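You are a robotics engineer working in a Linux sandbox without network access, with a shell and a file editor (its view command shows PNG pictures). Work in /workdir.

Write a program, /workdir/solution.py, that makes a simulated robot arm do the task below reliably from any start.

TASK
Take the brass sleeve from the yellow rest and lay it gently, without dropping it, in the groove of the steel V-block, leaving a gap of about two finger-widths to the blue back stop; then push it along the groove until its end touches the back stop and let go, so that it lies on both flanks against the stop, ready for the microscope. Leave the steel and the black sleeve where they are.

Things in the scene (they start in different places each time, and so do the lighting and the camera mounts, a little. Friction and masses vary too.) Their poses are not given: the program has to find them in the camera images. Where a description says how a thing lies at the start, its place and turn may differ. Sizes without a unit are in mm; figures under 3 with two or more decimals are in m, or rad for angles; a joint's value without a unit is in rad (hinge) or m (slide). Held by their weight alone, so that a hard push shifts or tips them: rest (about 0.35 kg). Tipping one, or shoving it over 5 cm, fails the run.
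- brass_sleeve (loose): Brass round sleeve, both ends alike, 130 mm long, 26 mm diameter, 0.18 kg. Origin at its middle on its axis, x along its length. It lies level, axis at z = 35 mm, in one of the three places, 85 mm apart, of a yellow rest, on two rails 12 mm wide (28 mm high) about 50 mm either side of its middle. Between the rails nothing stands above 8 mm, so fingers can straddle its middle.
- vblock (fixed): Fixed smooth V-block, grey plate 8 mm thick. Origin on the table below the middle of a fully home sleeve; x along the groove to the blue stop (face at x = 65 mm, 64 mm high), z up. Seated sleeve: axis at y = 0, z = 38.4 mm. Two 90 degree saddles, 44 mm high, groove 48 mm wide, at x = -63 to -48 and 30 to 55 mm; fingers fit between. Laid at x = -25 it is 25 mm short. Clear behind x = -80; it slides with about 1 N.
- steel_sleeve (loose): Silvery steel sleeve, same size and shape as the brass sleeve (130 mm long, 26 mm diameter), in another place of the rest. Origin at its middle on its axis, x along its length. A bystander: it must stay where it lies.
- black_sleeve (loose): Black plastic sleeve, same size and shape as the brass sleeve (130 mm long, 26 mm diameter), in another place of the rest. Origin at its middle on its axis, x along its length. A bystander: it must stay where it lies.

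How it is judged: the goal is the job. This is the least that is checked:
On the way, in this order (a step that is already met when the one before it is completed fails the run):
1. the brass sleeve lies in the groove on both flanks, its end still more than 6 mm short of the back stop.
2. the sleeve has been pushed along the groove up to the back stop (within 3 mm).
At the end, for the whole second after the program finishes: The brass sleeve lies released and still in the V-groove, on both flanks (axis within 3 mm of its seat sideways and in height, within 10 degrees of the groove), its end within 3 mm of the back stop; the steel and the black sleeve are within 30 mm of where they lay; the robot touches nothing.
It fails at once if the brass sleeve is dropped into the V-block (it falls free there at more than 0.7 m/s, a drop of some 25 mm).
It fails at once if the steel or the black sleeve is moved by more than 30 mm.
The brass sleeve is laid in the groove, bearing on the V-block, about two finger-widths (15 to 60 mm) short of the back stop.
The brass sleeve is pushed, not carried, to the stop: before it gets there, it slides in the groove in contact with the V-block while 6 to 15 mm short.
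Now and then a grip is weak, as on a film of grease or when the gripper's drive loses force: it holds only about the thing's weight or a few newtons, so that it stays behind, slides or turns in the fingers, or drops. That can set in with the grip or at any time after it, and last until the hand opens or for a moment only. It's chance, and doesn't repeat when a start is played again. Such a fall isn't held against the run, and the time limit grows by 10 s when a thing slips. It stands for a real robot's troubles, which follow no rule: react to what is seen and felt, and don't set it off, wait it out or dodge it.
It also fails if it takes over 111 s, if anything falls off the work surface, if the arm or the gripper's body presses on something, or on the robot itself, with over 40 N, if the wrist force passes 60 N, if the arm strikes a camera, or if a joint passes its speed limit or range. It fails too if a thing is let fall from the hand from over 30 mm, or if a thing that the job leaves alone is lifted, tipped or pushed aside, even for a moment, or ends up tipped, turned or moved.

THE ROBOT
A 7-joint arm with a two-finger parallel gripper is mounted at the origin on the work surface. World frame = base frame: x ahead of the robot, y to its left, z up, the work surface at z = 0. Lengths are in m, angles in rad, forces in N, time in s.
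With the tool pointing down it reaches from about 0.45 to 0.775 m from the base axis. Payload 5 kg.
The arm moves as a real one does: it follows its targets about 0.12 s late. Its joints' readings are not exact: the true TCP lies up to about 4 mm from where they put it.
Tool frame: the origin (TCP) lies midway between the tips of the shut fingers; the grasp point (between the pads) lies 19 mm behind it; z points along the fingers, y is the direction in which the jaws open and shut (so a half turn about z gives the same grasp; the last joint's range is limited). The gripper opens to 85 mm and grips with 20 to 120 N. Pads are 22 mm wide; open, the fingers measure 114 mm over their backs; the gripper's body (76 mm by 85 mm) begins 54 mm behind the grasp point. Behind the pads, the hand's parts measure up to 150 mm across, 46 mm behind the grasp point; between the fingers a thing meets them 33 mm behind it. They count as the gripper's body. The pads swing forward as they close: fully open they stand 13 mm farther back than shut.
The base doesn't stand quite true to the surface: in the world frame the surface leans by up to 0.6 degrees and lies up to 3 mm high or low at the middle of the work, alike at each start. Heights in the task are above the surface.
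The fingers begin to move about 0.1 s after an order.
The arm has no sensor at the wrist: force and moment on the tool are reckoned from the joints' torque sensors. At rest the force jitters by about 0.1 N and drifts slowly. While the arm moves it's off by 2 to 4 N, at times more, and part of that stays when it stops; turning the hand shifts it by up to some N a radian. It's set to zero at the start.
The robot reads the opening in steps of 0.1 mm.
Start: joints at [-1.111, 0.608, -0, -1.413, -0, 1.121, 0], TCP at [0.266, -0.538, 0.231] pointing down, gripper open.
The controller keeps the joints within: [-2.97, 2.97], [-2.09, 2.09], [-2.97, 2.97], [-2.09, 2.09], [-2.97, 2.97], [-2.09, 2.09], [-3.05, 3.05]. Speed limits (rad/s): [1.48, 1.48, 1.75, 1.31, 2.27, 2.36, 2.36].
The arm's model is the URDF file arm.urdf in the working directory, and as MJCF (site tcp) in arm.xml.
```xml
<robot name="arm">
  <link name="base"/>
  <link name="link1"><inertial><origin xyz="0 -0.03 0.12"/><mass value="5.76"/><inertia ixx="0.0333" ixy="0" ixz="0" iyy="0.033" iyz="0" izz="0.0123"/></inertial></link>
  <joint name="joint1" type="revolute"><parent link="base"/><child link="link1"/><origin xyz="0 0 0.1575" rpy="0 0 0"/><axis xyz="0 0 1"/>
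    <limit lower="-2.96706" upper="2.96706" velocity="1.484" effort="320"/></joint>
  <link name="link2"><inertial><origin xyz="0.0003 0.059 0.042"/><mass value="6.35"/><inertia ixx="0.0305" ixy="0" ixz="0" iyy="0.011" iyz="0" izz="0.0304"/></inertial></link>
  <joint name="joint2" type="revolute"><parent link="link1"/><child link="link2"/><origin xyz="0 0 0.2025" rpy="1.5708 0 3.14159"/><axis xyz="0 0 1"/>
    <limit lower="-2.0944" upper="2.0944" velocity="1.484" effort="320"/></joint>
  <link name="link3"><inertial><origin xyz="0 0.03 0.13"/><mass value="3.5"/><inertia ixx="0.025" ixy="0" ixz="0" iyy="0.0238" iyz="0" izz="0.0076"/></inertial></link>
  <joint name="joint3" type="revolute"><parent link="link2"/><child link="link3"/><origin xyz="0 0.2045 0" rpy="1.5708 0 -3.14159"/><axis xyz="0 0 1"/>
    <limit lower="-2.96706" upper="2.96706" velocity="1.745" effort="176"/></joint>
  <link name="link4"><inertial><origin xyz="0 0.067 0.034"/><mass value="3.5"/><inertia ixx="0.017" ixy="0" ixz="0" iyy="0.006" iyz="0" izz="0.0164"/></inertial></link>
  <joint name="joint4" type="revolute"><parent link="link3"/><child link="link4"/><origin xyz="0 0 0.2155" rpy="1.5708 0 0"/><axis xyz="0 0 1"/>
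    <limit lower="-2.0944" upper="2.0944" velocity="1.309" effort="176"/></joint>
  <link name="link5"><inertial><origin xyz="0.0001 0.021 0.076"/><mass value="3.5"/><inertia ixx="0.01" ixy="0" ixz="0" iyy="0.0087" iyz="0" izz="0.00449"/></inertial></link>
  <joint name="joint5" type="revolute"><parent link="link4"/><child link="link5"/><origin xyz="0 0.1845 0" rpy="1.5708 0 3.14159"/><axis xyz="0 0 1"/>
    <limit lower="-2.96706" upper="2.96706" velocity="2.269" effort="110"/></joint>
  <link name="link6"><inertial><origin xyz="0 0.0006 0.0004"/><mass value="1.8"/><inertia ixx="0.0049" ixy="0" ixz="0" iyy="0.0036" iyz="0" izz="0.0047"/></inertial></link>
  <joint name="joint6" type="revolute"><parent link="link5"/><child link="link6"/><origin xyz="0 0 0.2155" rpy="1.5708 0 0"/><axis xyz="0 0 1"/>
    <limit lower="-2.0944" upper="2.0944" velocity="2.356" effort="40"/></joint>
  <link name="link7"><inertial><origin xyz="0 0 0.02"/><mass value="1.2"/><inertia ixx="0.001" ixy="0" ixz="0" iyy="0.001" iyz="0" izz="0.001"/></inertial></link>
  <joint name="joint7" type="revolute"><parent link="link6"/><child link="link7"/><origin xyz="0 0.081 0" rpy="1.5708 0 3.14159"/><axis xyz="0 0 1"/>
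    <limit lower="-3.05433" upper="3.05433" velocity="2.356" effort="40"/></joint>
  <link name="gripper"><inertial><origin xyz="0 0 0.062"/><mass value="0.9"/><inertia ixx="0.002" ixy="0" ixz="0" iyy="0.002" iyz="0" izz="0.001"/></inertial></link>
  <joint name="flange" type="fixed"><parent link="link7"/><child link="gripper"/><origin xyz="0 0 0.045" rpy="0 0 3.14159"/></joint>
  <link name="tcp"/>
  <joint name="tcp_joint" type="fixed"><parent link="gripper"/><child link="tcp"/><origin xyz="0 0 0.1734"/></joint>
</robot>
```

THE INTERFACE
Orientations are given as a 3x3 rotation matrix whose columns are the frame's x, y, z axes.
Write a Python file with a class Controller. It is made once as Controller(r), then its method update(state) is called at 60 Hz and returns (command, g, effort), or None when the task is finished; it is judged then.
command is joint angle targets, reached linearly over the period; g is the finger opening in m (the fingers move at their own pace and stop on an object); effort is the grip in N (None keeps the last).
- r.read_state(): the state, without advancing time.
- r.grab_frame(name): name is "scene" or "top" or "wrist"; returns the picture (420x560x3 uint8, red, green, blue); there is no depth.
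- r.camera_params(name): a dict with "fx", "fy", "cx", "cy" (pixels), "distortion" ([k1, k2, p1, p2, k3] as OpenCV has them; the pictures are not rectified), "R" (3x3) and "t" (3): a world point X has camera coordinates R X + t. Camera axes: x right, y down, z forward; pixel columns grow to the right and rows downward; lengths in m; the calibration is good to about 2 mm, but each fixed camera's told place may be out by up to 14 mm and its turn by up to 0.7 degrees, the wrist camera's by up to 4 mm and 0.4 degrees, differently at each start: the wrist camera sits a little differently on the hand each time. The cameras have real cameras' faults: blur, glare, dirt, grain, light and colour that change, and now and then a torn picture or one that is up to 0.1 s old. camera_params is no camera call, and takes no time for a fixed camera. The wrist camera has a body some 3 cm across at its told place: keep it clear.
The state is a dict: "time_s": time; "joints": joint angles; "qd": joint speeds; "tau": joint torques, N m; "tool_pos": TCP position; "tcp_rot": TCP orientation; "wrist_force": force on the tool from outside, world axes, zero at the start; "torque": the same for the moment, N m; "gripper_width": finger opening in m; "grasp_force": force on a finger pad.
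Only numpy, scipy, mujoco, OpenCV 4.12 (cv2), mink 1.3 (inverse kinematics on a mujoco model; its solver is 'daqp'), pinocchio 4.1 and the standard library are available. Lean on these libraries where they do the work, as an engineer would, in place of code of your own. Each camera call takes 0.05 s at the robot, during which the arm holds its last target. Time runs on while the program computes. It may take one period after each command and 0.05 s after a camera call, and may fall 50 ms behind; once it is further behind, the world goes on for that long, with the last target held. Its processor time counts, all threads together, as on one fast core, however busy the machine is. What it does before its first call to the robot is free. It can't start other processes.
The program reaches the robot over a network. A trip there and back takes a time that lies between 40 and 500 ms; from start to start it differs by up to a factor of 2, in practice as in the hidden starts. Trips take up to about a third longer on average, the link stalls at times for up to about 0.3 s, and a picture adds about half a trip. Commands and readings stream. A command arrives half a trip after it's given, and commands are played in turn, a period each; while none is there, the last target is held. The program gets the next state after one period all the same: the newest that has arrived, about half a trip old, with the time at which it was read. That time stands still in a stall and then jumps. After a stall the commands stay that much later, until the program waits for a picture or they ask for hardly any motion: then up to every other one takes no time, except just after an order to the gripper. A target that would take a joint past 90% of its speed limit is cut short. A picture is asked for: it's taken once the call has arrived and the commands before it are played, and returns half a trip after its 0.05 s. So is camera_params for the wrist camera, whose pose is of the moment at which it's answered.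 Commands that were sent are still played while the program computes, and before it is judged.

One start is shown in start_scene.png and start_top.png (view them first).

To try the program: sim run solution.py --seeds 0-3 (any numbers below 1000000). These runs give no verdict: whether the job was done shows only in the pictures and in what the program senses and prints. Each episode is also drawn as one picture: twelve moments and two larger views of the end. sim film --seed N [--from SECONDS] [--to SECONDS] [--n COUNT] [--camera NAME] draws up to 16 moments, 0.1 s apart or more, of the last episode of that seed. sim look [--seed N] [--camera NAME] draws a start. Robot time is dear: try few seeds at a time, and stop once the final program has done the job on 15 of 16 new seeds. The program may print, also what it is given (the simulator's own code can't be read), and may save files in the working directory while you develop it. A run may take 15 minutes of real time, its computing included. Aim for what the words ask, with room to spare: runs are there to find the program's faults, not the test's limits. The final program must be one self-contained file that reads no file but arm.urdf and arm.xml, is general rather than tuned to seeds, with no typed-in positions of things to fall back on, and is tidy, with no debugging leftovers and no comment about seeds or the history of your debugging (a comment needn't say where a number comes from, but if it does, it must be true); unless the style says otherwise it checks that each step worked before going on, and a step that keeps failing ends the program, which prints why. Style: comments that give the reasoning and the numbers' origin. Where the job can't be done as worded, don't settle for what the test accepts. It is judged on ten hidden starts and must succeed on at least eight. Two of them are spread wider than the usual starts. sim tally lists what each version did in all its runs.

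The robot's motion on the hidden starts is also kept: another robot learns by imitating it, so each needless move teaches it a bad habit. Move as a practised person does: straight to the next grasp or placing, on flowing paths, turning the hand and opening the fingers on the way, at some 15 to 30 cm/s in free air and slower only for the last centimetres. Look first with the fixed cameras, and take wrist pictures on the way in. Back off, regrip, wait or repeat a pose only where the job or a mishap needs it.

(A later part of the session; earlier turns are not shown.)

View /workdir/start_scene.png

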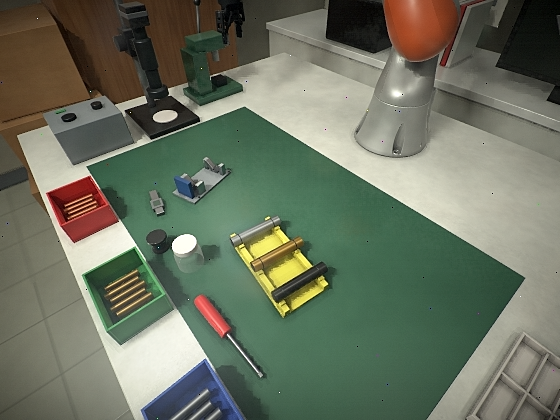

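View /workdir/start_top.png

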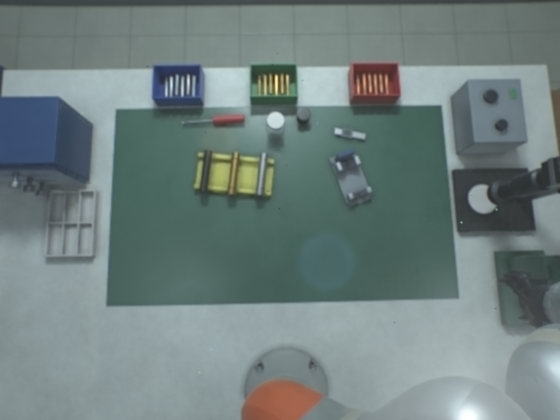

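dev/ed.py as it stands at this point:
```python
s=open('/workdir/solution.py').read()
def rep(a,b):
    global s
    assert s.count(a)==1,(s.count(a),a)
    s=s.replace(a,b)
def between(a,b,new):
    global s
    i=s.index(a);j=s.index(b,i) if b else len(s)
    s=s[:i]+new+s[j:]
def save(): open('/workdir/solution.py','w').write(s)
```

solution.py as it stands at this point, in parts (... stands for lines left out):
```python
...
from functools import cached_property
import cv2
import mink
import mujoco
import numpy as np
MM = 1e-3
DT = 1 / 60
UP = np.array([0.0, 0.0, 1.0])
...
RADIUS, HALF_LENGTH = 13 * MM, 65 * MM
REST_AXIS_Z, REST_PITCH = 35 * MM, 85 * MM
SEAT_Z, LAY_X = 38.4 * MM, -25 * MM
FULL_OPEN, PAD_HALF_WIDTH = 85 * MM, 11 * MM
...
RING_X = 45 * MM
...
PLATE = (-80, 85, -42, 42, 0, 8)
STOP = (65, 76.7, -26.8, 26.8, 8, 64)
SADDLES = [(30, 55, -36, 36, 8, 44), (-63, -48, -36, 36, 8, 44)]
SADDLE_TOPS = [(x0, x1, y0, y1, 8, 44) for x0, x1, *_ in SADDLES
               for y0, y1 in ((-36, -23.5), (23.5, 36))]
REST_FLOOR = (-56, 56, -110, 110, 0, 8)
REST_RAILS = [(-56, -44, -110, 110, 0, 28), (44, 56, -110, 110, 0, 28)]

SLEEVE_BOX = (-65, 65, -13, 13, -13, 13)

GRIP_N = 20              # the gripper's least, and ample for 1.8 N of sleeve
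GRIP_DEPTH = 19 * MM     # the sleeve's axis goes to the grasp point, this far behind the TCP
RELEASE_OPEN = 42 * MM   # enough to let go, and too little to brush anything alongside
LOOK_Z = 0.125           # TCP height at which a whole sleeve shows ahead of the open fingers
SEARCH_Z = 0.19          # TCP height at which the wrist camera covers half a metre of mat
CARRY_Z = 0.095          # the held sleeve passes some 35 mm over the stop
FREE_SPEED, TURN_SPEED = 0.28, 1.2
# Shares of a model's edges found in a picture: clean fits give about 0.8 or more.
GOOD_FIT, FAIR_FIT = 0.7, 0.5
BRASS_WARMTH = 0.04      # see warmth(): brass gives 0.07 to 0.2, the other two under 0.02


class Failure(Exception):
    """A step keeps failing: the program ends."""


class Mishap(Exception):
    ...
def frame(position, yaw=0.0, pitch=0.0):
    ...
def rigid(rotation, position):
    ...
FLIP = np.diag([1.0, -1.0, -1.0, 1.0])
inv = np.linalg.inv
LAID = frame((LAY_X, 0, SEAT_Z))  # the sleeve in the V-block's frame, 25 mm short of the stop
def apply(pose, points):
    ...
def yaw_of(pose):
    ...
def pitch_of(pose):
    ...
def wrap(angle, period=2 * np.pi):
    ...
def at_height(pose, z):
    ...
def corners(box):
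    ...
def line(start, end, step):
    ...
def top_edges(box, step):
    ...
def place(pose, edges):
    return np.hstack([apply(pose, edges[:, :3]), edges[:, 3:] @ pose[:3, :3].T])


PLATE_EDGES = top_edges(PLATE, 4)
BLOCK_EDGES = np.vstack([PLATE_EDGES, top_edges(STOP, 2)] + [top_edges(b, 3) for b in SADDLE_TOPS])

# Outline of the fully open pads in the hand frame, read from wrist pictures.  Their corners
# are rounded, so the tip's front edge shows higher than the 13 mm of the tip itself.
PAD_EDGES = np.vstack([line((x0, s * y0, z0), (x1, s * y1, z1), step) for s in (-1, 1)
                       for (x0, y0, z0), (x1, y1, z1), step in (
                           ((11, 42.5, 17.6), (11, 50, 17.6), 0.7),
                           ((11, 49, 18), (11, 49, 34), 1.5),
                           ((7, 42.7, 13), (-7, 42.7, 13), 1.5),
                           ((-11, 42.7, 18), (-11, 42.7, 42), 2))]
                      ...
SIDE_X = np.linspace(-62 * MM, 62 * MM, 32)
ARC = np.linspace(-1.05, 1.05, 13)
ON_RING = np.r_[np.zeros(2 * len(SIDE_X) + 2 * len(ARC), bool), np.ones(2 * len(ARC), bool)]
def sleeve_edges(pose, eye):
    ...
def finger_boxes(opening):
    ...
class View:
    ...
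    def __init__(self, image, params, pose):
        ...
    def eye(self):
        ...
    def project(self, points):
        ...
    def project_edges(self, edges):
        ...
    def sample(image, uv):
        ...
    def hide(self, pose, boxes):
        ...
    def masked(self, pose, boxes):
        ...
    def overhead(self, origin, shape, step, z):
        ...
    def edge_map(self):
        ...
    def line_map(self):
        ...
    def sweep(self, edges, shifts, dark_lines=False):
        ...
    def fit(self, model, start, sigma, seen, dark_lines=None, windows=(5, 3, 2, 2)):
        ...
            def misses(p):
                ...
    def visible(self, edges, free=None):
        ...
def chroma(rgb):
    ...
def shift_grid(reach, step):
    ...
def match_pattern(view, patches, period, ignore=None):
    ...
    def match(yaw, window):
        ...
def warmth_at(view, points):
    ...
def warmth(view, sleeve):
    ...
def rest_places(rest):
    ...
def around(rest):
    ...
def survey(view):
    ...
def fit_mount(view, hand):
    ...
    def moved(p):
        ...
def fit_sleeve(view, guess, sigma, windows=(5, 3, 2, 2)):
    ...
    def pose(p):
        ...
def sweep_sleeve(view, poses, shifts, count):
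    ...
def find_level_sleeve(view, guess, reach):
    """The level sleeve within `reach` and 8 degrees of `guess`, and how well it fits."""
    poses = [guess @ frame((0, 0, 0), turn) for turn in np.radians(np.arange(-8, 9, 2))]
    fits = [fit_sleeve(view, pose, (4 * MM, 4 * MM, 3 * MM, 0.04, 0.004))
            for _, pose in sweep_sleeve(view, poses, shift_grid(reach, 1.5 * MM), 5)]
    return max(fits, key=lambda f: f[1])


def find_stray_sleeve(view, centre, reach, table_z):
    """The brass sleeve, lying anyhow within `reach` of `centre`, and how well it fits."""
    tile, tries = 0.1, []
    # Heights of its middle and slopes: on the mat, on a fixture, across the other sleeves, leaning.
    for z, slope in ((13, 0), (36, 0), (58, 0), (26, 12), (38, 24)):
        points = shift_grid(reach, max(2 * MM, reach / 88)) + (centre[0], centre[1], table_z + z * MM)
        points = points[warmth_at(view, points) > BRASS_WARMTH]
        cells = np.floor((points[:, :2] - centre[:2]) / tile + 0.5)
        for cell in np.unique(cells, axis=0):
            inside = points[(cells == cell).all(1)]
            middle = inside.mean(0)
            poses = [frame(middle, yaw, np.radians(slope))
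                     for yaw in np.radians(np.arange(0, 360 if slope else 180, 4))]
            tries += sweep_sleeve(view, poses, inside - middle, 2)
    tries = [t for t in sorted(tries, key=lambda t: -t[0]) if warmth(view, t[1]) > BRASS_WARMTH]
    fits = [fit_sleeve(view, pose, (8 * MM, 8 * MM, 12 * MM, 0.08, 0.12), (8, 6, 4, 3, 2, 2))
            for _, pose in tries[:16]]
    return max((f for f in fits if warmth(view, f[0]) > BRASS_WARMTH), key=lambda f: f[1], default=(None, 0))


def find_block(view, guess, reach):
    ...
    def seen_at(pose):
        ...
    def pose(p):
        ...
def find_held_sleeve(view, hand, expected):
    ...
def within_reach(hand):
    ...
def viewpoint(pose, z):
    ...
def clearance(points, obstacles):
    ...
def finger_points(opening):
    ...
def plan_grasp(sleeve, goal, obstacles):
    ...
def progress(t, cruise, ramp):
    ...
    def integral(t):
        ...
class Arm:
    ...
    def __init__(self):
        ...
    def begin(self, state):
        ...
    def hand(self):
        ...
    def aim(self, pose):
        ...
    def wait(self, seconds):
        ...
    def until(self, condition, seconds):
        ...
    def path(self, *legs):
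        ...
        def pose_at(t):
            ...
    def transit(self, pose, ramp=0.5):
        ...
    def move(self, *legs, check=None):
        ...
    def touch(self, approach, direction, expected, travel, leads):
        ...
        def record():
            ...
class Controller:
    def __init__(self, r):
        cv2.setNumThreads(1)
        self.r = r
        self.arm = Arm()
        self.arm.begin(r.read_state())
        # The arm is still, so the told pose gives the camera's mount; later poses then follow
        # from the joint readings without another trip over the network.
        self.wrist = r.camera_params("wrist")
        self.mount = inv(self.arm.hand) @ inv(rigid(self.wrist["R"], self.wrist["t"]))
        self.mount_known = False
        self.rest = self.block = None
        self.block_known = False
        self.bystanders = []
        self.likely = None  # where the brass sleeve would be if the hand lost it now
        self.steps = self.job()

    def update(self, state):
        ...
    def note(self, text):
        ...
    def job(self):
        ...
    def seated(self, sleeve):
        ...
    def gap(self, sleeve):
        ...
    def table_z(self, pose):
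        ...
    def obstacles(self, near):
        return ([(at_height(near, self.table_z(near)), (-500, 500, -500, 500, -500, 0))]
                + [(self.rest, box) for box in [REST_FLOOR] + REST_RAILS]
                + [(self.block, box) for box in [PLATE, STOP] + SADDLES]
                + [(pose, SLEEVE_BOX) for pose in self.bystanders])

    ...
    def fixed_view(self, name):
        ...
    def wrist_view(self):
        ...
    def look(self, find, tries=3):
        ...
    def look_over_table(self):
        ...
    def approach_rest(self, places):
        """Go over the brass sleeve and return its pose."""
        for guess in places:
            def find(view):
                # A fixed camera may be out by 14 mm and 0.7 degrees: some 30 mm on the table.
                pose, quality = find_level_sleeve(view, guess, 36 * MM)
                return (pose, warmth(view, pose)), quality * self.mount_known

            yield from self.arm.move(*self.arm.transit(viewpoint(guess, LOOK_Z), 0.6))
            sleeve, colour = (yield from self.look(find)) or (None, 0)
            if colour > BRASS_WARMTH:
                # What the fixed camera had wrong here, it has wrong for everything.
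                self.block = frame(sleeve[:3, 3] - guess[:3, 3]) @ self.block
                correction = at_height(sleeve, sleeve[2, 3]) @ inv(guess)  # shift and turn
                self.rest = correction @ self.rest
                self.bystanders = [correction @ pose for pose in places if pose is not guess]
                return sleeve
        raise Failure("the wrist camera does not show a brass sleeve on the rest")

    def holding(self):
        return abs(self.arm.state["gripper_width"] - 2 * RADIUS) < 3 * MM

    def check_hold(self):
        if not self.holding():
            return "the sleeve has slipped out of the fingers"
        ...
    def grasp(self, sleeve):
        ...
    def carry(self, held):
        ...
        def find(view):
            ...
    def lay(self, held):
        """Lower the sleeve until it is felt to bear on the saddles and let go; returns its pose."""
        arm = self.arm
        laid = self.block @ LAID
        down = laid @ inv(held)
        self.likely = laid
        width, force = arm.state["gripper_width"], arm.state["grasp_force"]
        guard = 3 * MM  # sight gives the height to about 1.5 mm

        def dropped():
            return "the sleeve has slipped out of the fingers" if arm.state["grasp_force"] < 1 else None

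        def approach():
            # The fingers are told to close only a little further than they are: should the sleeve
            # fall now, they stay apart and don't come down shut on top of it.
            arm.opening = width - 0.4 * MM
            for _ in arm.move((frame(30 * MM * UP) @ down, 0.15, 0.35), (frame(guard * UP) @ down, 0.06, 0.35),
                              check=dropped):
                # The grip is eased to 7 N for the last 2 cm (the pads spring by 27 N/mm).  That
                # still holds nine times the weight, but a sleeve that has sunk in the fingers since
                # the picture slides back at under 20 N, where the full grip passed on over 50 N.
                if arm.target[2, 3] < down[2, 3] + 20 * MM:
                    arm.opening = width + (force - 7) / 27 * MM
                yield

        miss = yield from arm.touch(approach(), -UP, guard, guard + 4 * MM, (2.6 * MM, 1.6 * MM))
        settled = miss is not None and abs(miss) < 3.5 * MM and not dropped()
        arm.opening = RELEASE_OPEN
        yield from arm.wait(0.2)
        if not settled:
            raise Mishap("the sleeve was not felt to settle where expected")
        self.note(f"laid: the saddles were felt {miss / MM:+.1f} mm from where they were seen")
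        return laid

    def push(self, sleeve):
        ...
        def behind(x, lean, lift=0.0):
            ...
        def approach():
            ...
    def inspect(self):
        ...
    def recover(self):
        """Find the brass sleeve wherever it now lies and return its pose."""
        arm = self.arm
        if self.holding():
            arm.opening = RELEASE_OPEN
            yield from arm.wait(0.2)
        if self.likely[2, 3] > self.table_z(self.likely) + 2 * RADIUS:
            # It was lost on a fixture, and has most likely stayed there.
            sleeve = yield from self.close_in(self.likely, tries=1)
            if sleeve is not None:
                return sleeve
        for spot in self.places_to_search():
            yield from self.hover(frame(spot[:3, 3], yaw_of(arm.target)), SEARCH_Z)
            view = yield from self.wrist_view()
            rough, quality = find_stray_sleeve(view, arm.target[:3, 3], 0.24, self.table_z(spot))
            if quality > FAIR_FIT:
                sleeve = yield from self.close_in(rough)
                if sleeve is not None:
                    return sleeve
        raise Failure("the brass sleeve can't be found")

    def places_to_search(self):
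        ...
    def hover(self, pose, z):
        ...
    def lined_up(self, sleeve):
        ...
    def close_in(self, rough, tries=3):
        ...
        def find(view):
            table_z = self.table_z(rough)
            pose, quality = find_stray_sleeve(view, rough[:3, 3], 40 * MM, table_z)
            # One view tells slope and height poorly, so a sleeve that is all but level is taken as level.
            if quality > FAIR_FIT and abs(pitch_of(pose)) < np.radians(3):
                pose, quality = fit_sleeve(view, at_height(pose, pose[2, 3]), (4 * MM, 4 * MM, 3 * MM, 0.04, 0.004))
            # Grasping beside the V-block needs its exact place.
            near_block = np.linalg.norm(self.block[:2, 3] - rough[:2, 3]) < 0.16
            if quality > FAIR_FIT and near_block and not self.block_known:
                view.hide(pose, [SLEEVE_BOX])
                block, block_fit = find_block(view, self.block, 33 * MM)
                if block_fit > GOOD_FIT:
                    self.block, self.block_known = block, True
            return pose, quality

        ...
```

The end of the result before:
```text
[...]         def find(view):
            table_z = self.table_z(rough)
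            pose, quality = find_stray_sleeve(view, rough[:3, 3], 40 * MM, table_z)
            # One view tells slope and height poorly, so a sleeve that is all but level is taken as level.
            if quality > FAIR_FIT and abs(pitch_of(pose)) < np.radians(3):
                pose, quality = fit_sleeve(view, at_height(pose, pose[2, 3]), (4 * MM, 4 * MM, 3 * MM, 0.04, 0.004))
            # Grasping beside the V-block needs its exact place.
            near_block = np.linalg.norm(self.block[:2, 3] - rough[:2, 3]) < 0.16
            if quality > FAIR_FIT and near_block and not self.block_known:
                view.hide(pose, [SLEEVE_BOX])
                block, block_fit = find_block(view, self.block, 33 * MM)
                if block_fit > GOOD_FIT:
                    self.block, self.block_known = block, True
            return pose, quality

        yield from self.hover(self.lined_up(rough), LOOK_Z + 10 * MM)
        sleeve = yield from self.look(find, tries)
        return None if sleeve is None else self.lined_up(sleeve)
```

```bash
cd /workdir; PYTHONPATH=dev python - <<'E'
from ed import *
rep("# see warmth(): brass gives 0.07 to 0.2, the other two under 0.02","# see warmth(): brass gives 0.07 to 0.2, the other two seldom over 0.02")
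rep("28)]\n\nSLEEVE_BOX","28)]\nSLEEVE_BOX")
between("        for guess in places:\n            def find","    def holding(self)",'''        for guess in places:
            def find(view):
                # A fixed camera may be out by 14 mm and 0.7 degrees: some 30 mm on the table.
                pose, quality = find_level_sleeve(view, guess, 36 * MM)
                return (pose, view), quality if self.mount_known else 0

            yield from self.arm.move(*self.arm.transit(viewpoint(guess, LOOK_Z), 0.6))
            found = yield from self.look(find)
            if found is None:
                continue
            sleeve, view = found
            correction = at_height(sleeve, sleeve[2, 3]) @ inv(guess)
            others = [correction @ pose for pose in places if pose is not guess]
            # Warm light tints all three sleeves, so brass must also stand out from the other two.
            if warmth(view, sleeve) > max(BRASS_WARMTH, *(warmth(view, pose) + 0.02 for pose in others)):
                self.rest, self.bystanders = correction @ self.rest, others
                # The fixed camera's error is much the same at the V-block.
                self.block = frame(sleeve[:3, 3] - guess[:3, 3]) @ self.block
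                return sleeve
        raise Failure("the wrist camera does not show a brass sleeve on the rest")

''')
rep('''def find_stray_sleeve(view, centre, reach, table_z):
    """The brass sleeve, lying anyhow within `reach` of `centre`, and how well it fits."""
''','''def find_stray_sleeve(view, centre, reach, table_z, others):
    """The brass sleeve, lying anyhow within `reach` of `centre`, and how well it fits.
    `others` are the poses of the sleeves that it must not be mistaken for."""
    def brass(pose):
        ends = apply(pose, [(-RING_X, 0, 0), (RING_X, 0, 0)])
        mistaken = any((abs(apply(inv(other), ends)) < (0.09, RADIUS, 0.03)).all() for other in others)
        return not mistaken and warmth(view, pose) > BRASS_WARMTH

''')
rep("if warmth(view, t[1]) > BRASS_WARMTH]","if brass(t[1])]")
rep("if warmth(view, f[0]) > BRASS_WARMTH)","if brass(f[0]))")
rep("find_stray_sleeve(view, arm.target[:3, 3], 0.24, self.table_z(spot))","find_stray_sleeve(view, arm.target[:3, 3], 0.24, self.table_z(spot), self.bystanders)")
rep('''            table_z = self.table_z(rough)
            pose, quality = find_stray_sleeve(view, rough[:3, 3], 40 * MM, table_z)''','''            pose, quality = find_stray_sleeve(view, rough[:3, 3], 40 * MM, self.table_z(rough), self.bystanders)''')
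rep("# sight gives the height to about 1.5 mm","# sight gives the height to about 2 mm")
rep("# Outline of the fully open pads in the hand frame, read from wrist pictures.  Their corners\n# are rounded, so the tip's front edge shows higher than the 13 mm of the tip itself.",
"# Outline of the fully open pads in the hand frame, and one edge of the gripper's body, read from\n# wrist pictures.  The pads' corners are rounded, so their front edge ends above the tip's 13 mm.")
rep('''        self.arm.begin(r.read_state())''','''        self.arm.begin(r.read_state())''')
save()
E
sed -n 319,600p solution.py | head -150; sim run solution.py --seeds 200-207
```

```text
    colours -= np.median(colours[30:-30, 30:-30], axis=(0, 1))
    # Colours as differences from the mat, cut off so that gaudy clutter can't dominate.
    limit = 0.15
    colours = np.clip(colours, -limit, limit).astype(np.float32)
    if ignore is not None:
        cells = (ignore[:, :2] - origin)[:, ::-1] / step
        cv2.fillConvexPoly(colours, cv2.convexHull(cells.astype(np.int32)), (0, 0))

    def match(yaw, window):
        pattern = np.zeros((2 * half + 1, 2 * half + 1, 2), np.float32)
        for box, colour in patches:
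            cells = apply(frame((0, 0, 0), yaw), corners(box))[:, 1::-1] / step + half
            cv2.fillConvexPoly(pattern, cv2.convexHull((cells * 16).astype(np.int32)), colour, shift=4)
        # Taking off a blurred copy asks for plain mat all round, which the table's edge lacks.
        pattern = cv2.GaussianBlur(pattern, (0, 0), 1)
        scores = cv2.matchTemplate(window, pattern - cv2.GaussianBlur(pattern, (0, 0), 7), cv2.TM_CCORR)
        _, score, _, (column, row) = cv2.minMaxLoc(scores)
        return score / np.linalg.norm(pattern), yaw, row, column, pattern

    _, yaw, row, column, _ = max((match(a, colours) for a in np.arange(0, period, np.pi / 12)),
                                 key=lambda m: m[0])
    row0, column0 = max(row - 4, 0), max(column - 4, 0)
    window = colours[row0:row + 2 * half + 5, column0:column + 2 * half + 5]
    _, yaw, row, column, pattern = max((match(yaw + a, window) for a in np.radians(np.arange(-12, 13, 2))),
                                       key=lambda m: m[0])
    quality = cv2.matchTemplate(window, pattern, cv2.TM_CCOEFF_NORMED)[row, column]
    xy = origin + step * (np.array([row0 + row, column0 + column]) + half)
    return frame((*xy, 0), wrap(yaw, period)), quality


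def warmth_at(view, points):
    """How much redder than blue the picture is; the 150 keeps grain in dark parts from counting."""
    r, g, b = view.sample(view.rgb, view.project(points)).T
    return (r - b) / (r + g + b + 150)


def warmth(view, sleeve):
    """High for a brass sleeve, about 0 for a steel or a black one."""
    top = [(x, y, 0.9 * RADIUS) for x in np.linspace(-55, 55, 23) * MM for y in (-6 * MM, 0, 6 * MM)]
    return warmth_at(view, apply(sleeve, top)).mean()


def rest_places(rest):
    return [rest @ frame((0, k * REST_PITCH, REST_AXIS_Z)) for k in (-1, 0, 1)]


def around(rest):
    return apply(rest, corners((-75, 75, -122, 122, 0, 0)))


def survey(view):
    """Rough poses of the rest and the V-block from a fixed camera, and the worse match of the two."""
    yellow, grey, blue, dull = (0.12, 0.15), (0.1, -0.03), (0.03, -0.15), (0.11, 0.05)
    sleeves = [((-65, 65, y - 11, y + 11, 0, 0), dull) for y in (-85, 0, 85)]
    rest, rest_match = match_pattern(view, [(REST_FLOOR, yellow)] + sleeves, np.pi)
    block, block_match = match_pattern(view, [(PLATE, grey), ((62, 82, -27, 27, 0, 0), blue)], 2 * np.pi, around(rest))
    return rest, block, min(rest_match, block_match)


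def fit_mount(view, hand):
    """The wrist camera's true pose on the hand, found from where the open pads show."""
    def moved(p):
        return hand @ frame(p[:3], p[3])

    edges = place(hand, PAD_EDGES)
    shifts = np.vstack([shift_grid(5 * MM, 0.5 * MM) + z * MM * UP for z in range(-4, 5)])
    start = shifts[view.sweep(edges, shifts @ hand[:3, :3].T).argmax()]
    p, good = view.fit(lambda p: place(moved(p), PAD_EDGES), (*start, 0), [2 * MM] * 3 + [0.004],
                       view.visible(edges), windows=(3, 2, 2))
    # Pads that seem moved one way mean a camera that is moved the other way.
    return inv(moved(p)) @ view.pose, good.mean()


def fit_sleeve(view, guess, sigma, windows=(5, 3, 2, 2)):
    """Refine a sleeve's pose; `sigma` is for x, y, z, yaw and pitch in its own frame.
    Returns the pose and how well its outline and its rings were found (0 to 1)."""
    def pose(p):
        return guess @ frame(p[:3], *p[3:])

    seen = view.visible(sleeve_edges(guess, view.eye))
    p, good = view.fit(lambda p: sleeve_edges(pose(p), view.eye), np.zeros(5), sigma, seen, ON_RING, windows)
    outline, rings = (good[part].sum() / max(seen[part].sum(), 0.45 * part.sum()) for part in (~ON_RING, ON_RING))
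    return pose(p), np.sqrt(outline * rings)


def sweep_sleeve(view, poses, shifts, count):
    """The `count` likeliest distinct (score, pose) of a sleeve, among `poses` moved by `shifts`."""
    scores = []
    for pose in poses:
        edges = sleeve_edges(pose, view.eye)
        scores.append(view.sweep(edges[~ON_RING][::2], shifts) + view.sweep(edges[ON_RING][::2], shifts, True))
    scores, best = np.array(scores), []
    for _ in range(count):
        i, j = np.unravel_index(scores.argmax(), scores.shape)
        best.append((scores[i, j], frame(shifts[j]) @ poses[i]))
        scores[max(i - 1, 0):i + 2, np.linalg.norm(shifts - shifts[j], axis=1) < 3.5 * MM] = -1
    return best


def find_level_sleeve(view, guess, reach):
    """The level sleeve within `reach` and 8 degrees of `guess`, and how well it fits."""
    poses = [guess @ frame((0, 0, 0), turn) for turn in np.radians(np.arange(-8, 9, 2))]
    fits = [fit_sleeve(view, pose, (4 * MM, 4 * MM, 3 * MM, 0.04, 0.004))
            for _, pose in sweep_sleeve(view, poses, shift_grid(reach, 1.5 * MM), 5)]
    return max(fits, key=lambda f: f[1])


def find_stray_sleeve(view, centre, reach, table_z, others):
    """The brass sleeve, lying anyhow within `reach` of `centre`, and how well it fits.
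    `others` are the poses of the sleeves that it must not be mistaken for."""
    def brass(pose):
        ends = apply(pose, [(-RING_X, 0, 0), (RING_X, 0, 0)])
        mistaken = any((abs(apply(inv(other), ends)) < (0.09, RADIUS, 0.03)).all() for other in others)
        return not mistaken and warmth(view, pose) > BRASS_WARMTH

    tile, tries = 0.1, []
    # Heights of its middle and slopes: on the mat, on a fixture, across the other sleeves, leaning.
    for z, slope in ((13, 0), (36, 0), (58, 0), (26, 12), (38, 24)):
        points = shift_grid(reach, max(2 * MM, reach / 88)) + (centre[0], centre[1], table_z + z * MM)
        points = points[warmth_at(view, points) > BRASS_WARMTH]
        cells = np.floor((points[:, :2] - centre[:2]) / tile + 0.5)
        for cell in np.unique(cells, axis=0):
            inside = points[(cells == cell).all(1)]
            middle = inside.mean(0)
            poses = [frame(middle, yaw, np.radians(slope))
                     for yaw in np.radians(np.arange(0, 360 if slope else 180, 4))]
            tries += sweep_sleeve(view, poses, inside - middle, 2)
    tries = [t for t in sorted(tries, key=lambda t: -t[0]) if brass(t[1])]
    fits = [fit_sleeve(view, pose, (8 * MM, 8 * MM, 12 * MM, 0.08, 0.12), (8, 6, 4, 3, 2, 2))
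            for _, pose in tries[:16]]
    return max((f for f in fits if brass(f[0])), key=lambda f: f[1], default=(None, 0))


def find_block(view, guess, reach):
    """The V-block within `reach` and 10 degrees of `guess`, and the share of its edges found."""
    def seen_at(pose):
        edges = place(pose, BLOCK_EDGES)
        seen = view.visible(edges)
        plate = slice(len(PLATE_EDGES))
        seen[plate] = view.visible(edges[plate], view.masked(pose, SADDLES + [STOP]))
        return seen

    shifts = shift_grid(reach, 1.5 * MM)
    tries = []
    for turn in np.radians(np.arange(-10, 11, 2)):
        pose = guess @ frame((0, 0, 0), turn)
        scores = view.sweep(place(pose, BLOCK_EDGES[::2]), shifts)
        tries.append((scores.max(), frame(shifts[scores.argmax()]) @ pose))
    rough = max(tries, key=lambda t: t[0])[1]

seed 200: ran (21.64 s, 0.24 s of it while the program computed)
  peaks (forces smoothed over 0.04 s; joint_speed as a share of its limit): {'wrist_N': 13.65, 'joint_speed': 0.53}
  printed:
     13.8 s  laid: the saddles were felt -1.6 mm from where they were seen
     17.9 s  pushed: the stop was felt -0.2 mm from where it was seen
     20.1 s  done: the sleeve is seated, -0.1 mm from the stop by sight
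seed 201: ran (22.97 s, 0.05 s of it while the program computed)
  peaks (forces smoothed over 0.04 s; joint_speed as a share of its limit): {'wrist_N': 18.54, 'joint_speed': 0.43}
  printed:
     14.3 s  laid: the saddles were felt -0.5 mm from where they were seen
     19.1 s  pushed: the stop was felt +0.6 mm from where it was seen
     21.4 s  done: the sleeve is seated, -0.6 mm from the stop by sight
seed 202: ran (28.02 s, 0.55 s of it while the program computed)
  peaks (forces smoothed over 0.04 s; joint_speed as a share of its limit): {'wrist_N': 14.5, 'joint_speed': 0.42}
  printed:
      8.4 s  the sleeve has slipped out of the fingers
     20.0 s  laid: the saddles were felt +2.9 mm from where they were seen
     24.3 s  pushed: the stop was felt +0.2 mm from where it was seen
     26.5 s  done: the sleeve is seated, -0.2 mm from the stop by sight
seed 203: ran (22.93 s, 0.05 s of it while the program computed)
  peaks (forces smoothed over 0.04 s; joint_speed as a share of its limit): {'wrist_N': 16.05, 'joint_speed': 0.53}
  printed:
     14.7 s  laid: the saddles were felt -0.8 mm from where they were seen
     19.1 s  pushed: the stop was felt -0.2 mm from where it was seen
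     21.4 s  done: the sleeve is seated, -0.2 mm from the stop by sight
seed 204: ran (21.23 s, 0.14 s of it while the program computed)
  peaks (forces smoothed over 0.04 s; joint_speed as a share of its limit): {'wrist_N': 17.31, 'joint_speed': 0.42}
  printed:
     13.2 s  laid: the saddles were felt -0.2 mm from where they were seen
     17.4 s  pushed: the stop was felt -0.3 mm from where it was seen
     19.7 s  done: the sleeve is seated, 0.4 mm from the stop by sight
seed 205: ran (23.28 s, 0.19 s of it while the program computed)
  peaks (forces smoothed over 0.04 s; joint_speed as a share of its limit): {'wrist_N': 16.59, 'joint_speed': 0.5}
  printed:
     15.2 s  laid: the saddles were felt -0.9 mm from where they were seen
     19.3 s  pushed: the stop was felt -0.2 mm from where it was seen
     21.7 s  done: the sleeve is seated, 0.2 mm from the stop by sight
seed 206: ran (21.57 s, 0.11 s of it while the program computed)
  peaks (forces smoothed over 0.04 s; joint_speed as a share of its limit): {'wrist_N': 14.13, 'joint_speed': 0.41}
  printed:
     13.4 s  laid: the saddles were felt -1.2 mm from where they were seen
     17.9 s  pushed: the stop was felt +0.4 mm from where it was seen
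     20.0 s  done: the sleeve is seated, -0.6 mm from the stop by sight
seed 207: ran (21.82 s, 0.21 s of it while the program computed)
  peaks (forces smoothed over 0.04 s; joint_speed as a share of its limit): {'wrist_N': 15.19, 'joint_speed': 0.47}
  printed:
     13.8 s  laid: the saddles were felt -1.1 mm from where they were seen
     17.9 s  pushed: the stop was felt -0.2 mm from where it was seen
     20.2 s  done: the sleeve is seated, 0.1 mm from the stop by sight
seed 200 drawn, picture: /workdir/pics/film_32_200.png
seed 201 drawn, picture: /workdir/pics/film_32_201.png
seed 202 drawn, picture: /workdir/pics/film_32_202.png
seed 203 drawn, picture: /workdir/pics/film_32_203.png
seed 204 drawn, picture: /workdir/pics/film_32_204.png
seed 205 drawn, picture: /workdir/pics/film_32_205.png
seed 206 drawn, picture: /workdir/pics/film_32_206.png
seed 207 drawn, picture: /workdir/pics/film_32_207.png
8 run
```

View /workdir/pics/film_32_202.png

```bash
cd /workdir; sim film --seed 202 --from 17 --to 26 --n 16 --camera wrist; sim run solution.py --seeds 208-215 | grep -v drawn
```

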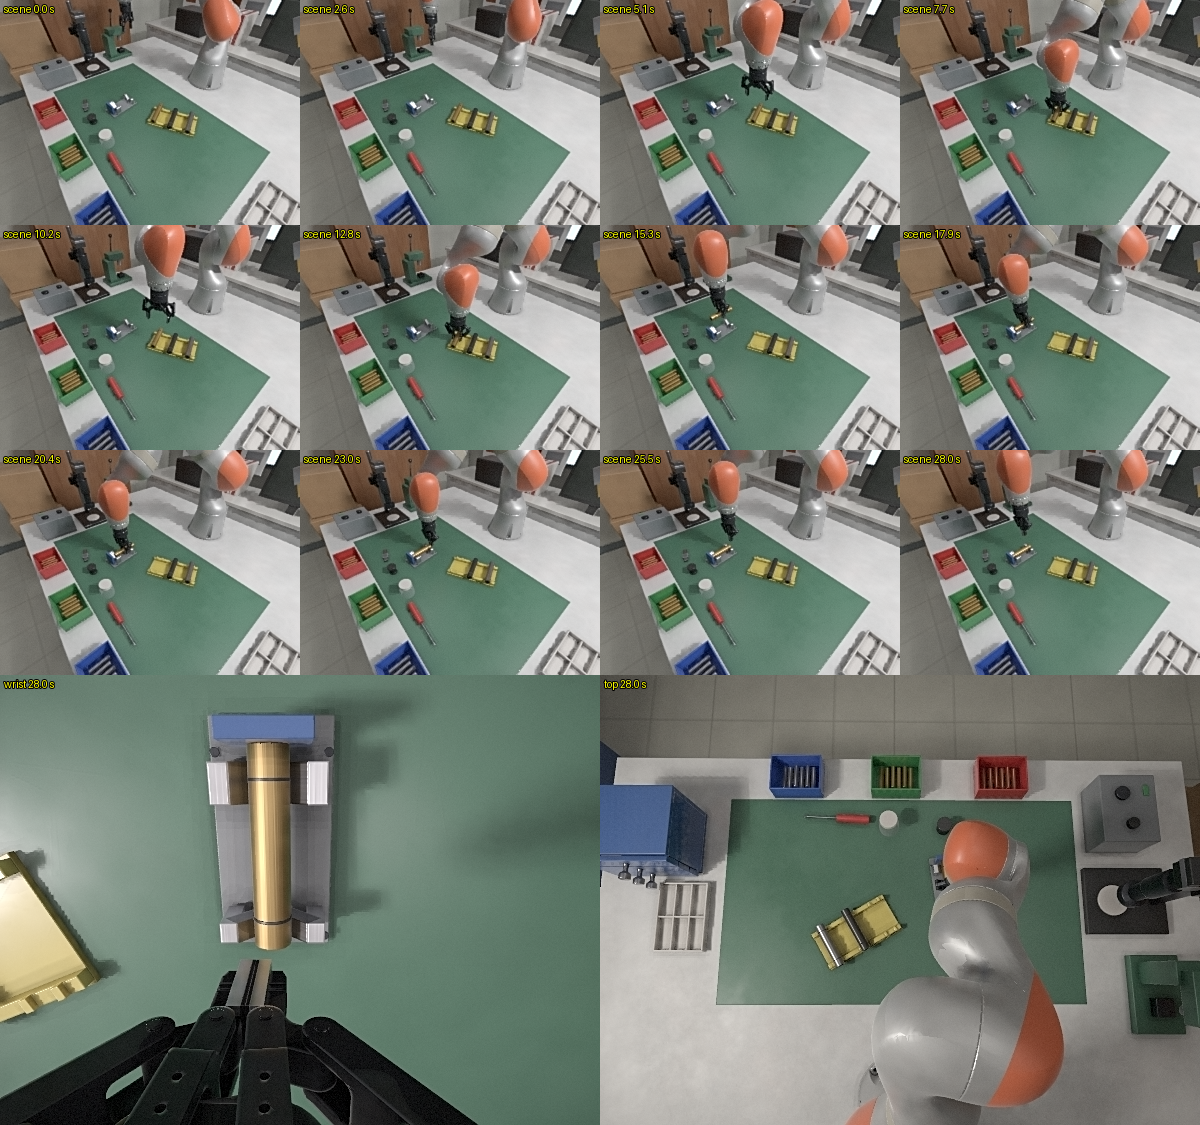

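```text
picture: /workdir/pics/part_1_202.png
seed 208: ran (21.73 s, 0.16 s of it while the program computed)
  peaks (forces smoothed over 0.04 s; joint_speed as a share of its limit): {'wrist_N': 15.46, 'joint_speed': 0.45}
  printed:
     13.9 s  laid: the saddles were felt -0.5 mm from where they were seen
     18.2 s  pushed: the stop was felt +0.6 mm from where it was seen
     20.2 s  done: the sleeve is seated, -0.8 mm from the stop by sight
seed 209: ran (21.77 s, 0.13 s of it while the program computed)
  peaks (forces smoothed over 0.04 s; joint_speed as a share of its limit): {'wrist_N': 18.12, 'joint_speed': 0.44}
  printed:
     13.8 s  laid: the saddles were felt -0.9 mm from where they were seen
     18.0 s  pushed: the stop was felt -0.3 mm from where it was seen
     20.2 s  done: the sleeve is seated, 0.0 mm from the stop by sight
seed 210: ran (21.78 s, 0.15 s of it while the program computed)
  peaks (forces smoothed over 0.04 s; joint_speed as a share of its limit): {'wrist_N': 17.77, 'joint_speed': 0.41}
  printed:
     13.8 s  laid: the saddles were felt -1.4 mm from where they were seen
     17.9 s  pushed: the stop was felt -0.6 mm from where it was seen
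     20.2 s  done: the sleeve is seated, 0.0 mm from the stop by sight
seed 211: ran (23.78 s, 0.12 s of it while the program computed)
  peaks (forces smoothed over 0.04 s; joint_speed as a share of its limit): {'wrist_N': 15.72, 'joint_speed': 0.41}
  printed:
     15.4 s  laid: the saddles were felt -0.4 mm from where they were seen
     20.0 s  pushed: the stop was felt +0.3 mm from where it was seen
     22.2 s  done: the sleeve is seated, -0.2 mm from the stop by sight
seed 212: ran (23.33 s, 0.14 s of it while the program computed)
  peaks (forces smoothed over 0.04 s; joint_speed as a share of its limit): {'wrist_N': 16.61, 'joint_speed': 0.41}
  printed:
     14.9 s  laid: the saddles were felt +1.2 mm from where they were seen
     19.5 s  pushed: the stop was felt +0.2 mm from where it was seen
     21.7 s  done: the sleeve is seated, 0.4 mm from the stop by sight
seed 213: ran (21.77 s, 0.12 s of it while the program computed)
  peaks (forces smoothed over 0.04 s; joint_speed as a share of its limit): {'wrist_N': 16.31, 'joint_speed': 0.49}
  printed:
     13.9 s  laid: the saddles were felt -2.4 mm from where they were seen
     17.9 s  pushed: the stop was felt -0.4 mm from where it was seen
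     20.2 s  done: the sleeve is seated, 0.1 mm from the stop by sight
seed 214: ran (23.01 s, 0.23 s of it while the program computed)
  peaks (forces smoothed over 0.04 s; joint_speed as a share of its limit): {'wrist_N': 13.44, 'joint_speed': 0.41}
  printed:
     15.0 s  laid: the saddles were felt -0.2 mm from where they were seen
     19.4 s  pushed: the stop was felt +0.6 mm from where it was seen
     21.5 s  done: the sleeve is seated, -0.2 mm from the stop by sight
seed 215: ran (23.56 s, 0.17 s of it while the program computed)
  peaks (forces smoothed over 0.04 s; joint_speed as a share of its limit): {'wrist_N': 17.36, 'joint_speed': 0.46}
  printed:
     15.2 s  laid: the saddles were felt -0.7 mm from where they were seen
     19.7 s  pushed: the stop was felt +0.4 mm from where it was seen
     22.0 s  done: the sleeve is seated, 0.2 mm from the stop by sight
8 run
```

```bash
cd /workdir; python - <<'E'
import cv2,glob,numpy as np
o=[]
for s in range(200,216):
    im=cv2.imread(sorted(glob.glob('pics/film_*_%d.png'%s))[-1])
    a=cv2.resize(im[60:200,50:250],None,fx=1,fy=1);b=im[510:650,950:1150]
    o.append(np.hstack([im[690:970,180:380],np.vstack([a,b])]))
cv2.imwrite('pics/a.png',np.vstack([np.hstack(o[i:i+4]) for i in range(0,16,4)]))
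E
sim tally solution.py; grep -n -i "seed\|DBG" solution.py; awk 'length>120' solution.py
```

View /workdir/pics/a.png

View /workdir/pics/part_1_202.png

```text
version 1, dev/probe0.py: 2 runs, on seeds 0-1; peak wrist force 0 N, highest fall 0 mm, largest shift of a thing to be left alone 0 mm
version 2, dev/probe1.py: 1 runs, on seeds 0; peak wrist force 59 N, highest fall 0 mm, largest shift of a thing to be left alone 0 mm
version 3, dev/run.py: 2 runs, on seeds 0-1; peak wrist force 55 N, highest fall 0 mm, largest shift of a thing to be left alone 0 mm
version 4, dev/run.py: 6 runs, on seeds 2-7; peak wrist force 41 N, highest fall 1 mm, largest shift of a thing to be left alone 0 mm
version 5, dev/run.py: 2 runs, on seeds 4; peak wrist force 18 N, highest fall 0 mm, largest shift of a thing to be left alone 0 mm
version 6, dev/run.py: 6 runs, on seeds 8-13; peak wrist force 24 N, highest fall 82 mm, largest shift of a thing to be left alone 0 mm
version 7, dev/run_rest.py: 1 runs, on seeds 14; peak wrist force 17 N, highest fall 49 mm, largest shift of a thing to be left alone 3 mm
version 8, dev/run_block.py: 1 runs, on seeds 15; peak wrist force 13 N, highest fall 54 mm, largest shift of a thing to be left alone 0 mm
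version 9, dev/run_descent.py: 1 runs, on seeds 16; peak wrist force 16 N, highest fall 20 mm, largest shift of a thing to be left alone 0 mm
version 10, dev/run_turn.py: 1 runs, on seeds 17; peak wrist force 17 N, highest fall 0 mm, largest shift of a thing to be left alone 0 mm
version 11, dev/run_fixed.py: 1 runs, on seeds 18; peak wrist force 21 N, highest fall 62 mm, largest shift of a thing to be left alone 0 mm
version 12, solution.py as it stands: 16 runs, on seeds 200-215; peak wrist force 18 N, highest fall 0 mm, largest shift of a thing to be left alone 0 mm
```

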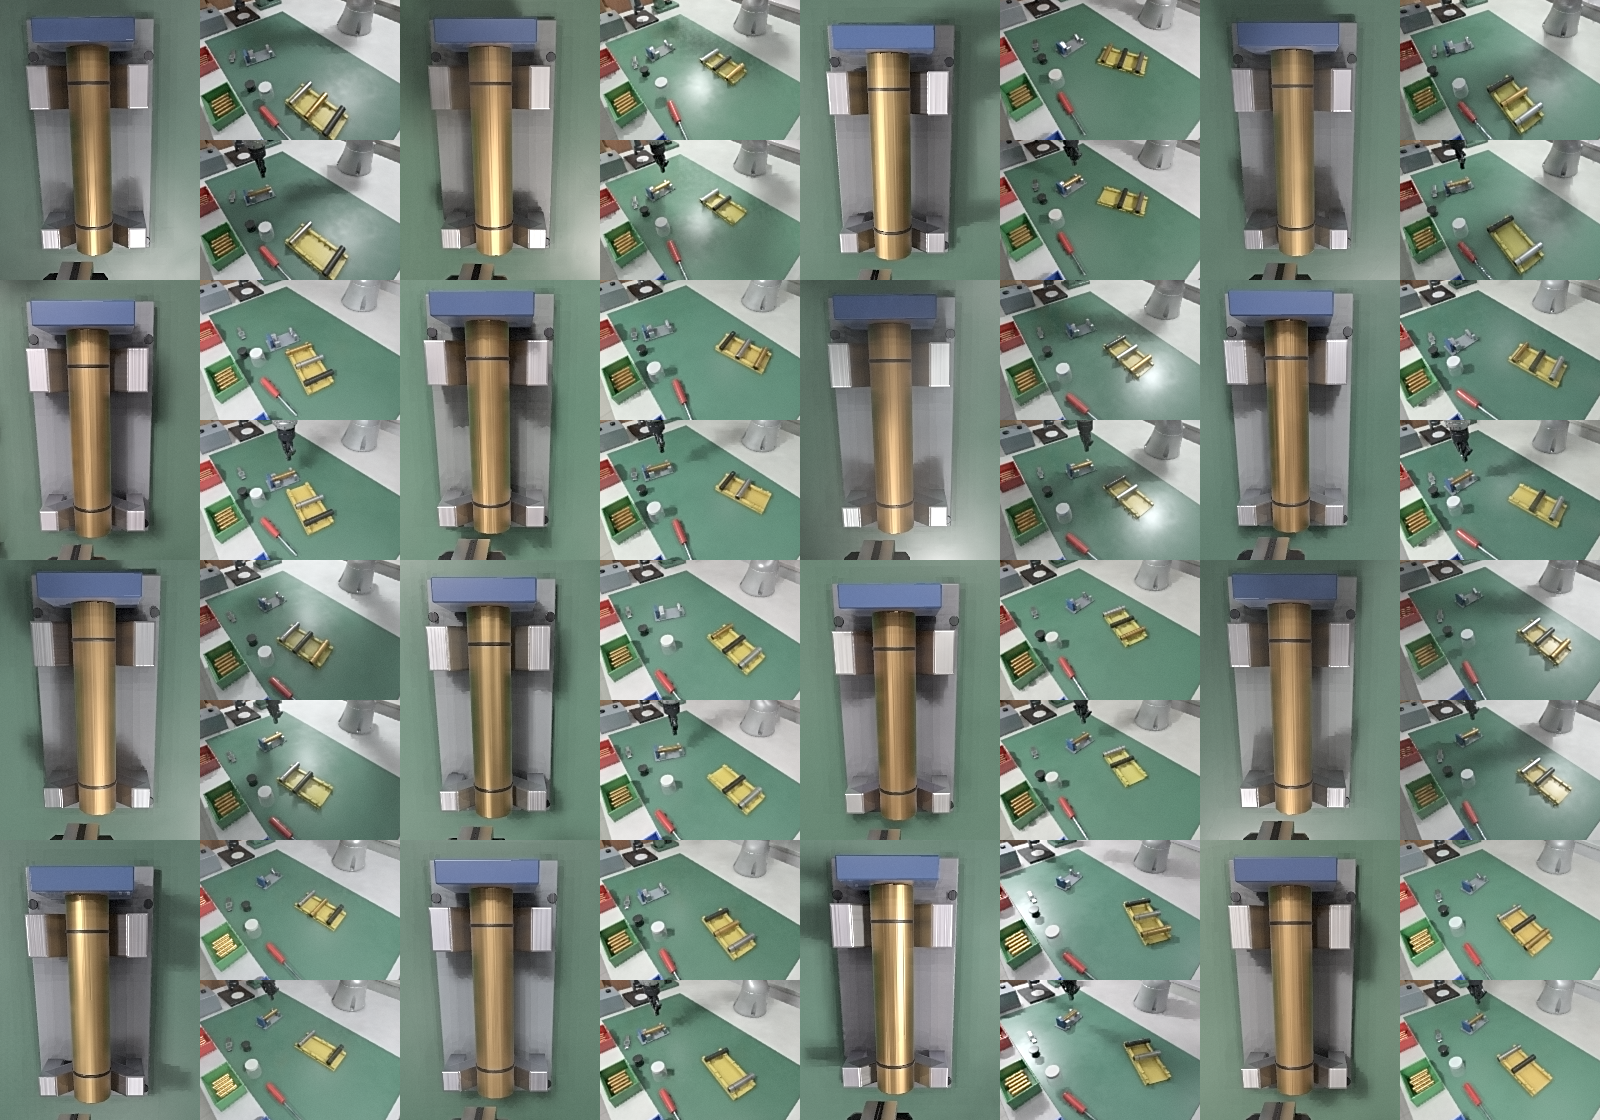

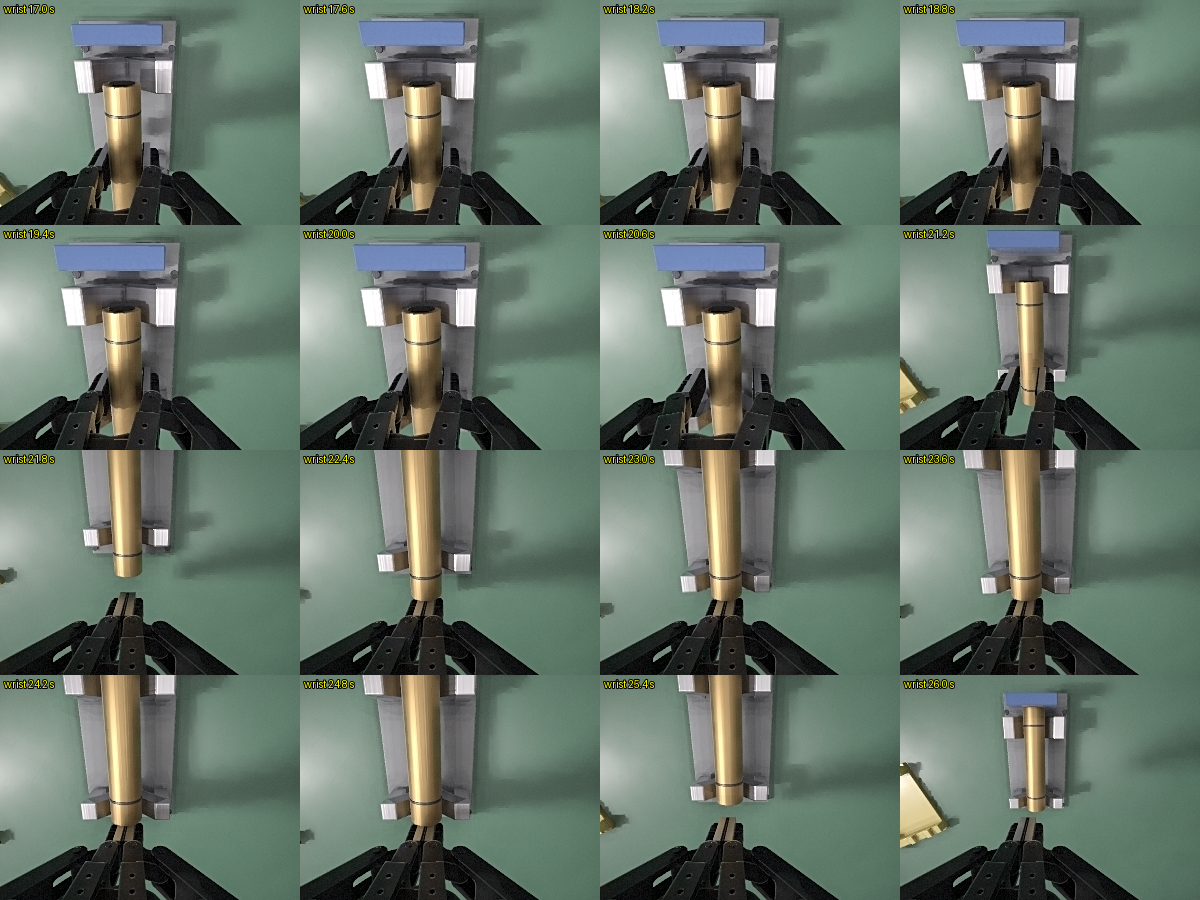

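```bash
cd /workdir; python - <<'E'
from solution import *
import pickle,glob
np.set_printoptions(precision=1,suppress=True)
for f in sorted(glob.glob('data/r*.pkl')):
    d=pickle.load(open(f,'rb'));h0=d['pics'][1]['st']['tool_pos']
    for c in d['pics']:
        if c['n']=='wrist' and c['st']['tool_pos'][2]>.18:
            hand=rigid(c['st']['tcp_rot'],c['st']['tool_pos'])@FLIP
            v=View(c['im'],c['p'],hand@d['mount']);v.hide(hand,finger_boxes(.085))
            O=sorted(rest_places(c['rest']),key=lambda p:np.linalg.norm(p[:2,3]-h0[:2]))[1:]
            p,q=find_stray_sleeve(v,hand[:3,3],.24,c['rest'][2,3],O)
            print(f,p[:3,3]*1e3,'%.2f'%q,[t[-24:] for i,t in d['notes'] if 'stray' in t])
E
```

```text
data/r010033.pkl [ 567.9 -151.8   10.8] 0.92 [' 567.35 -151.9     9.07]']
data/r039288.pkl [554.  -58.2   8.4] 0.84 ['2 [554.05 -58.24   8.7 ]']
data/r068144.pkl [576.5 -18.    9.9] 0.99 ['9 [576.53 -18.13  10.09]']
data/r265062.pkl [ 541.9 -101.5   13.7] 0.74 [' 541.9  -101.58   13.6 ]']
data/r324197.pkl [509.4  18.7  11.6] 0.98 ['8 [509.39  18.73  11.66]', '8 [509.66  19.47  13.27]']
data/r324197.pkl [509.5  19.6  12.6] 0.97 ['8 [509.39  18.73  11.66]', '8 [509.66  19.47  13.27]']
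data/r561726.pkl [465.7 -28.5  34.5] 0.95 ['5 [465.68 -28.46  34.54]']
data/r591886.pkl [613.7 283.7  32.1] 1.00 ['9 [613.67 283.67  32.08]']
data/r636759.pkl [512.1 -49.9  14. ] 0.97 ['8 [511.66 -50.08  12.73]']
data/r842796.pkl [513.8   9.9  10. ] 0.97 ['8 [513.44  10.     8.93]']
data/r990824.pkl [ 532.2 -196.5   41. ] 0.92 [' 532.15 -196.47   40.99]']
```

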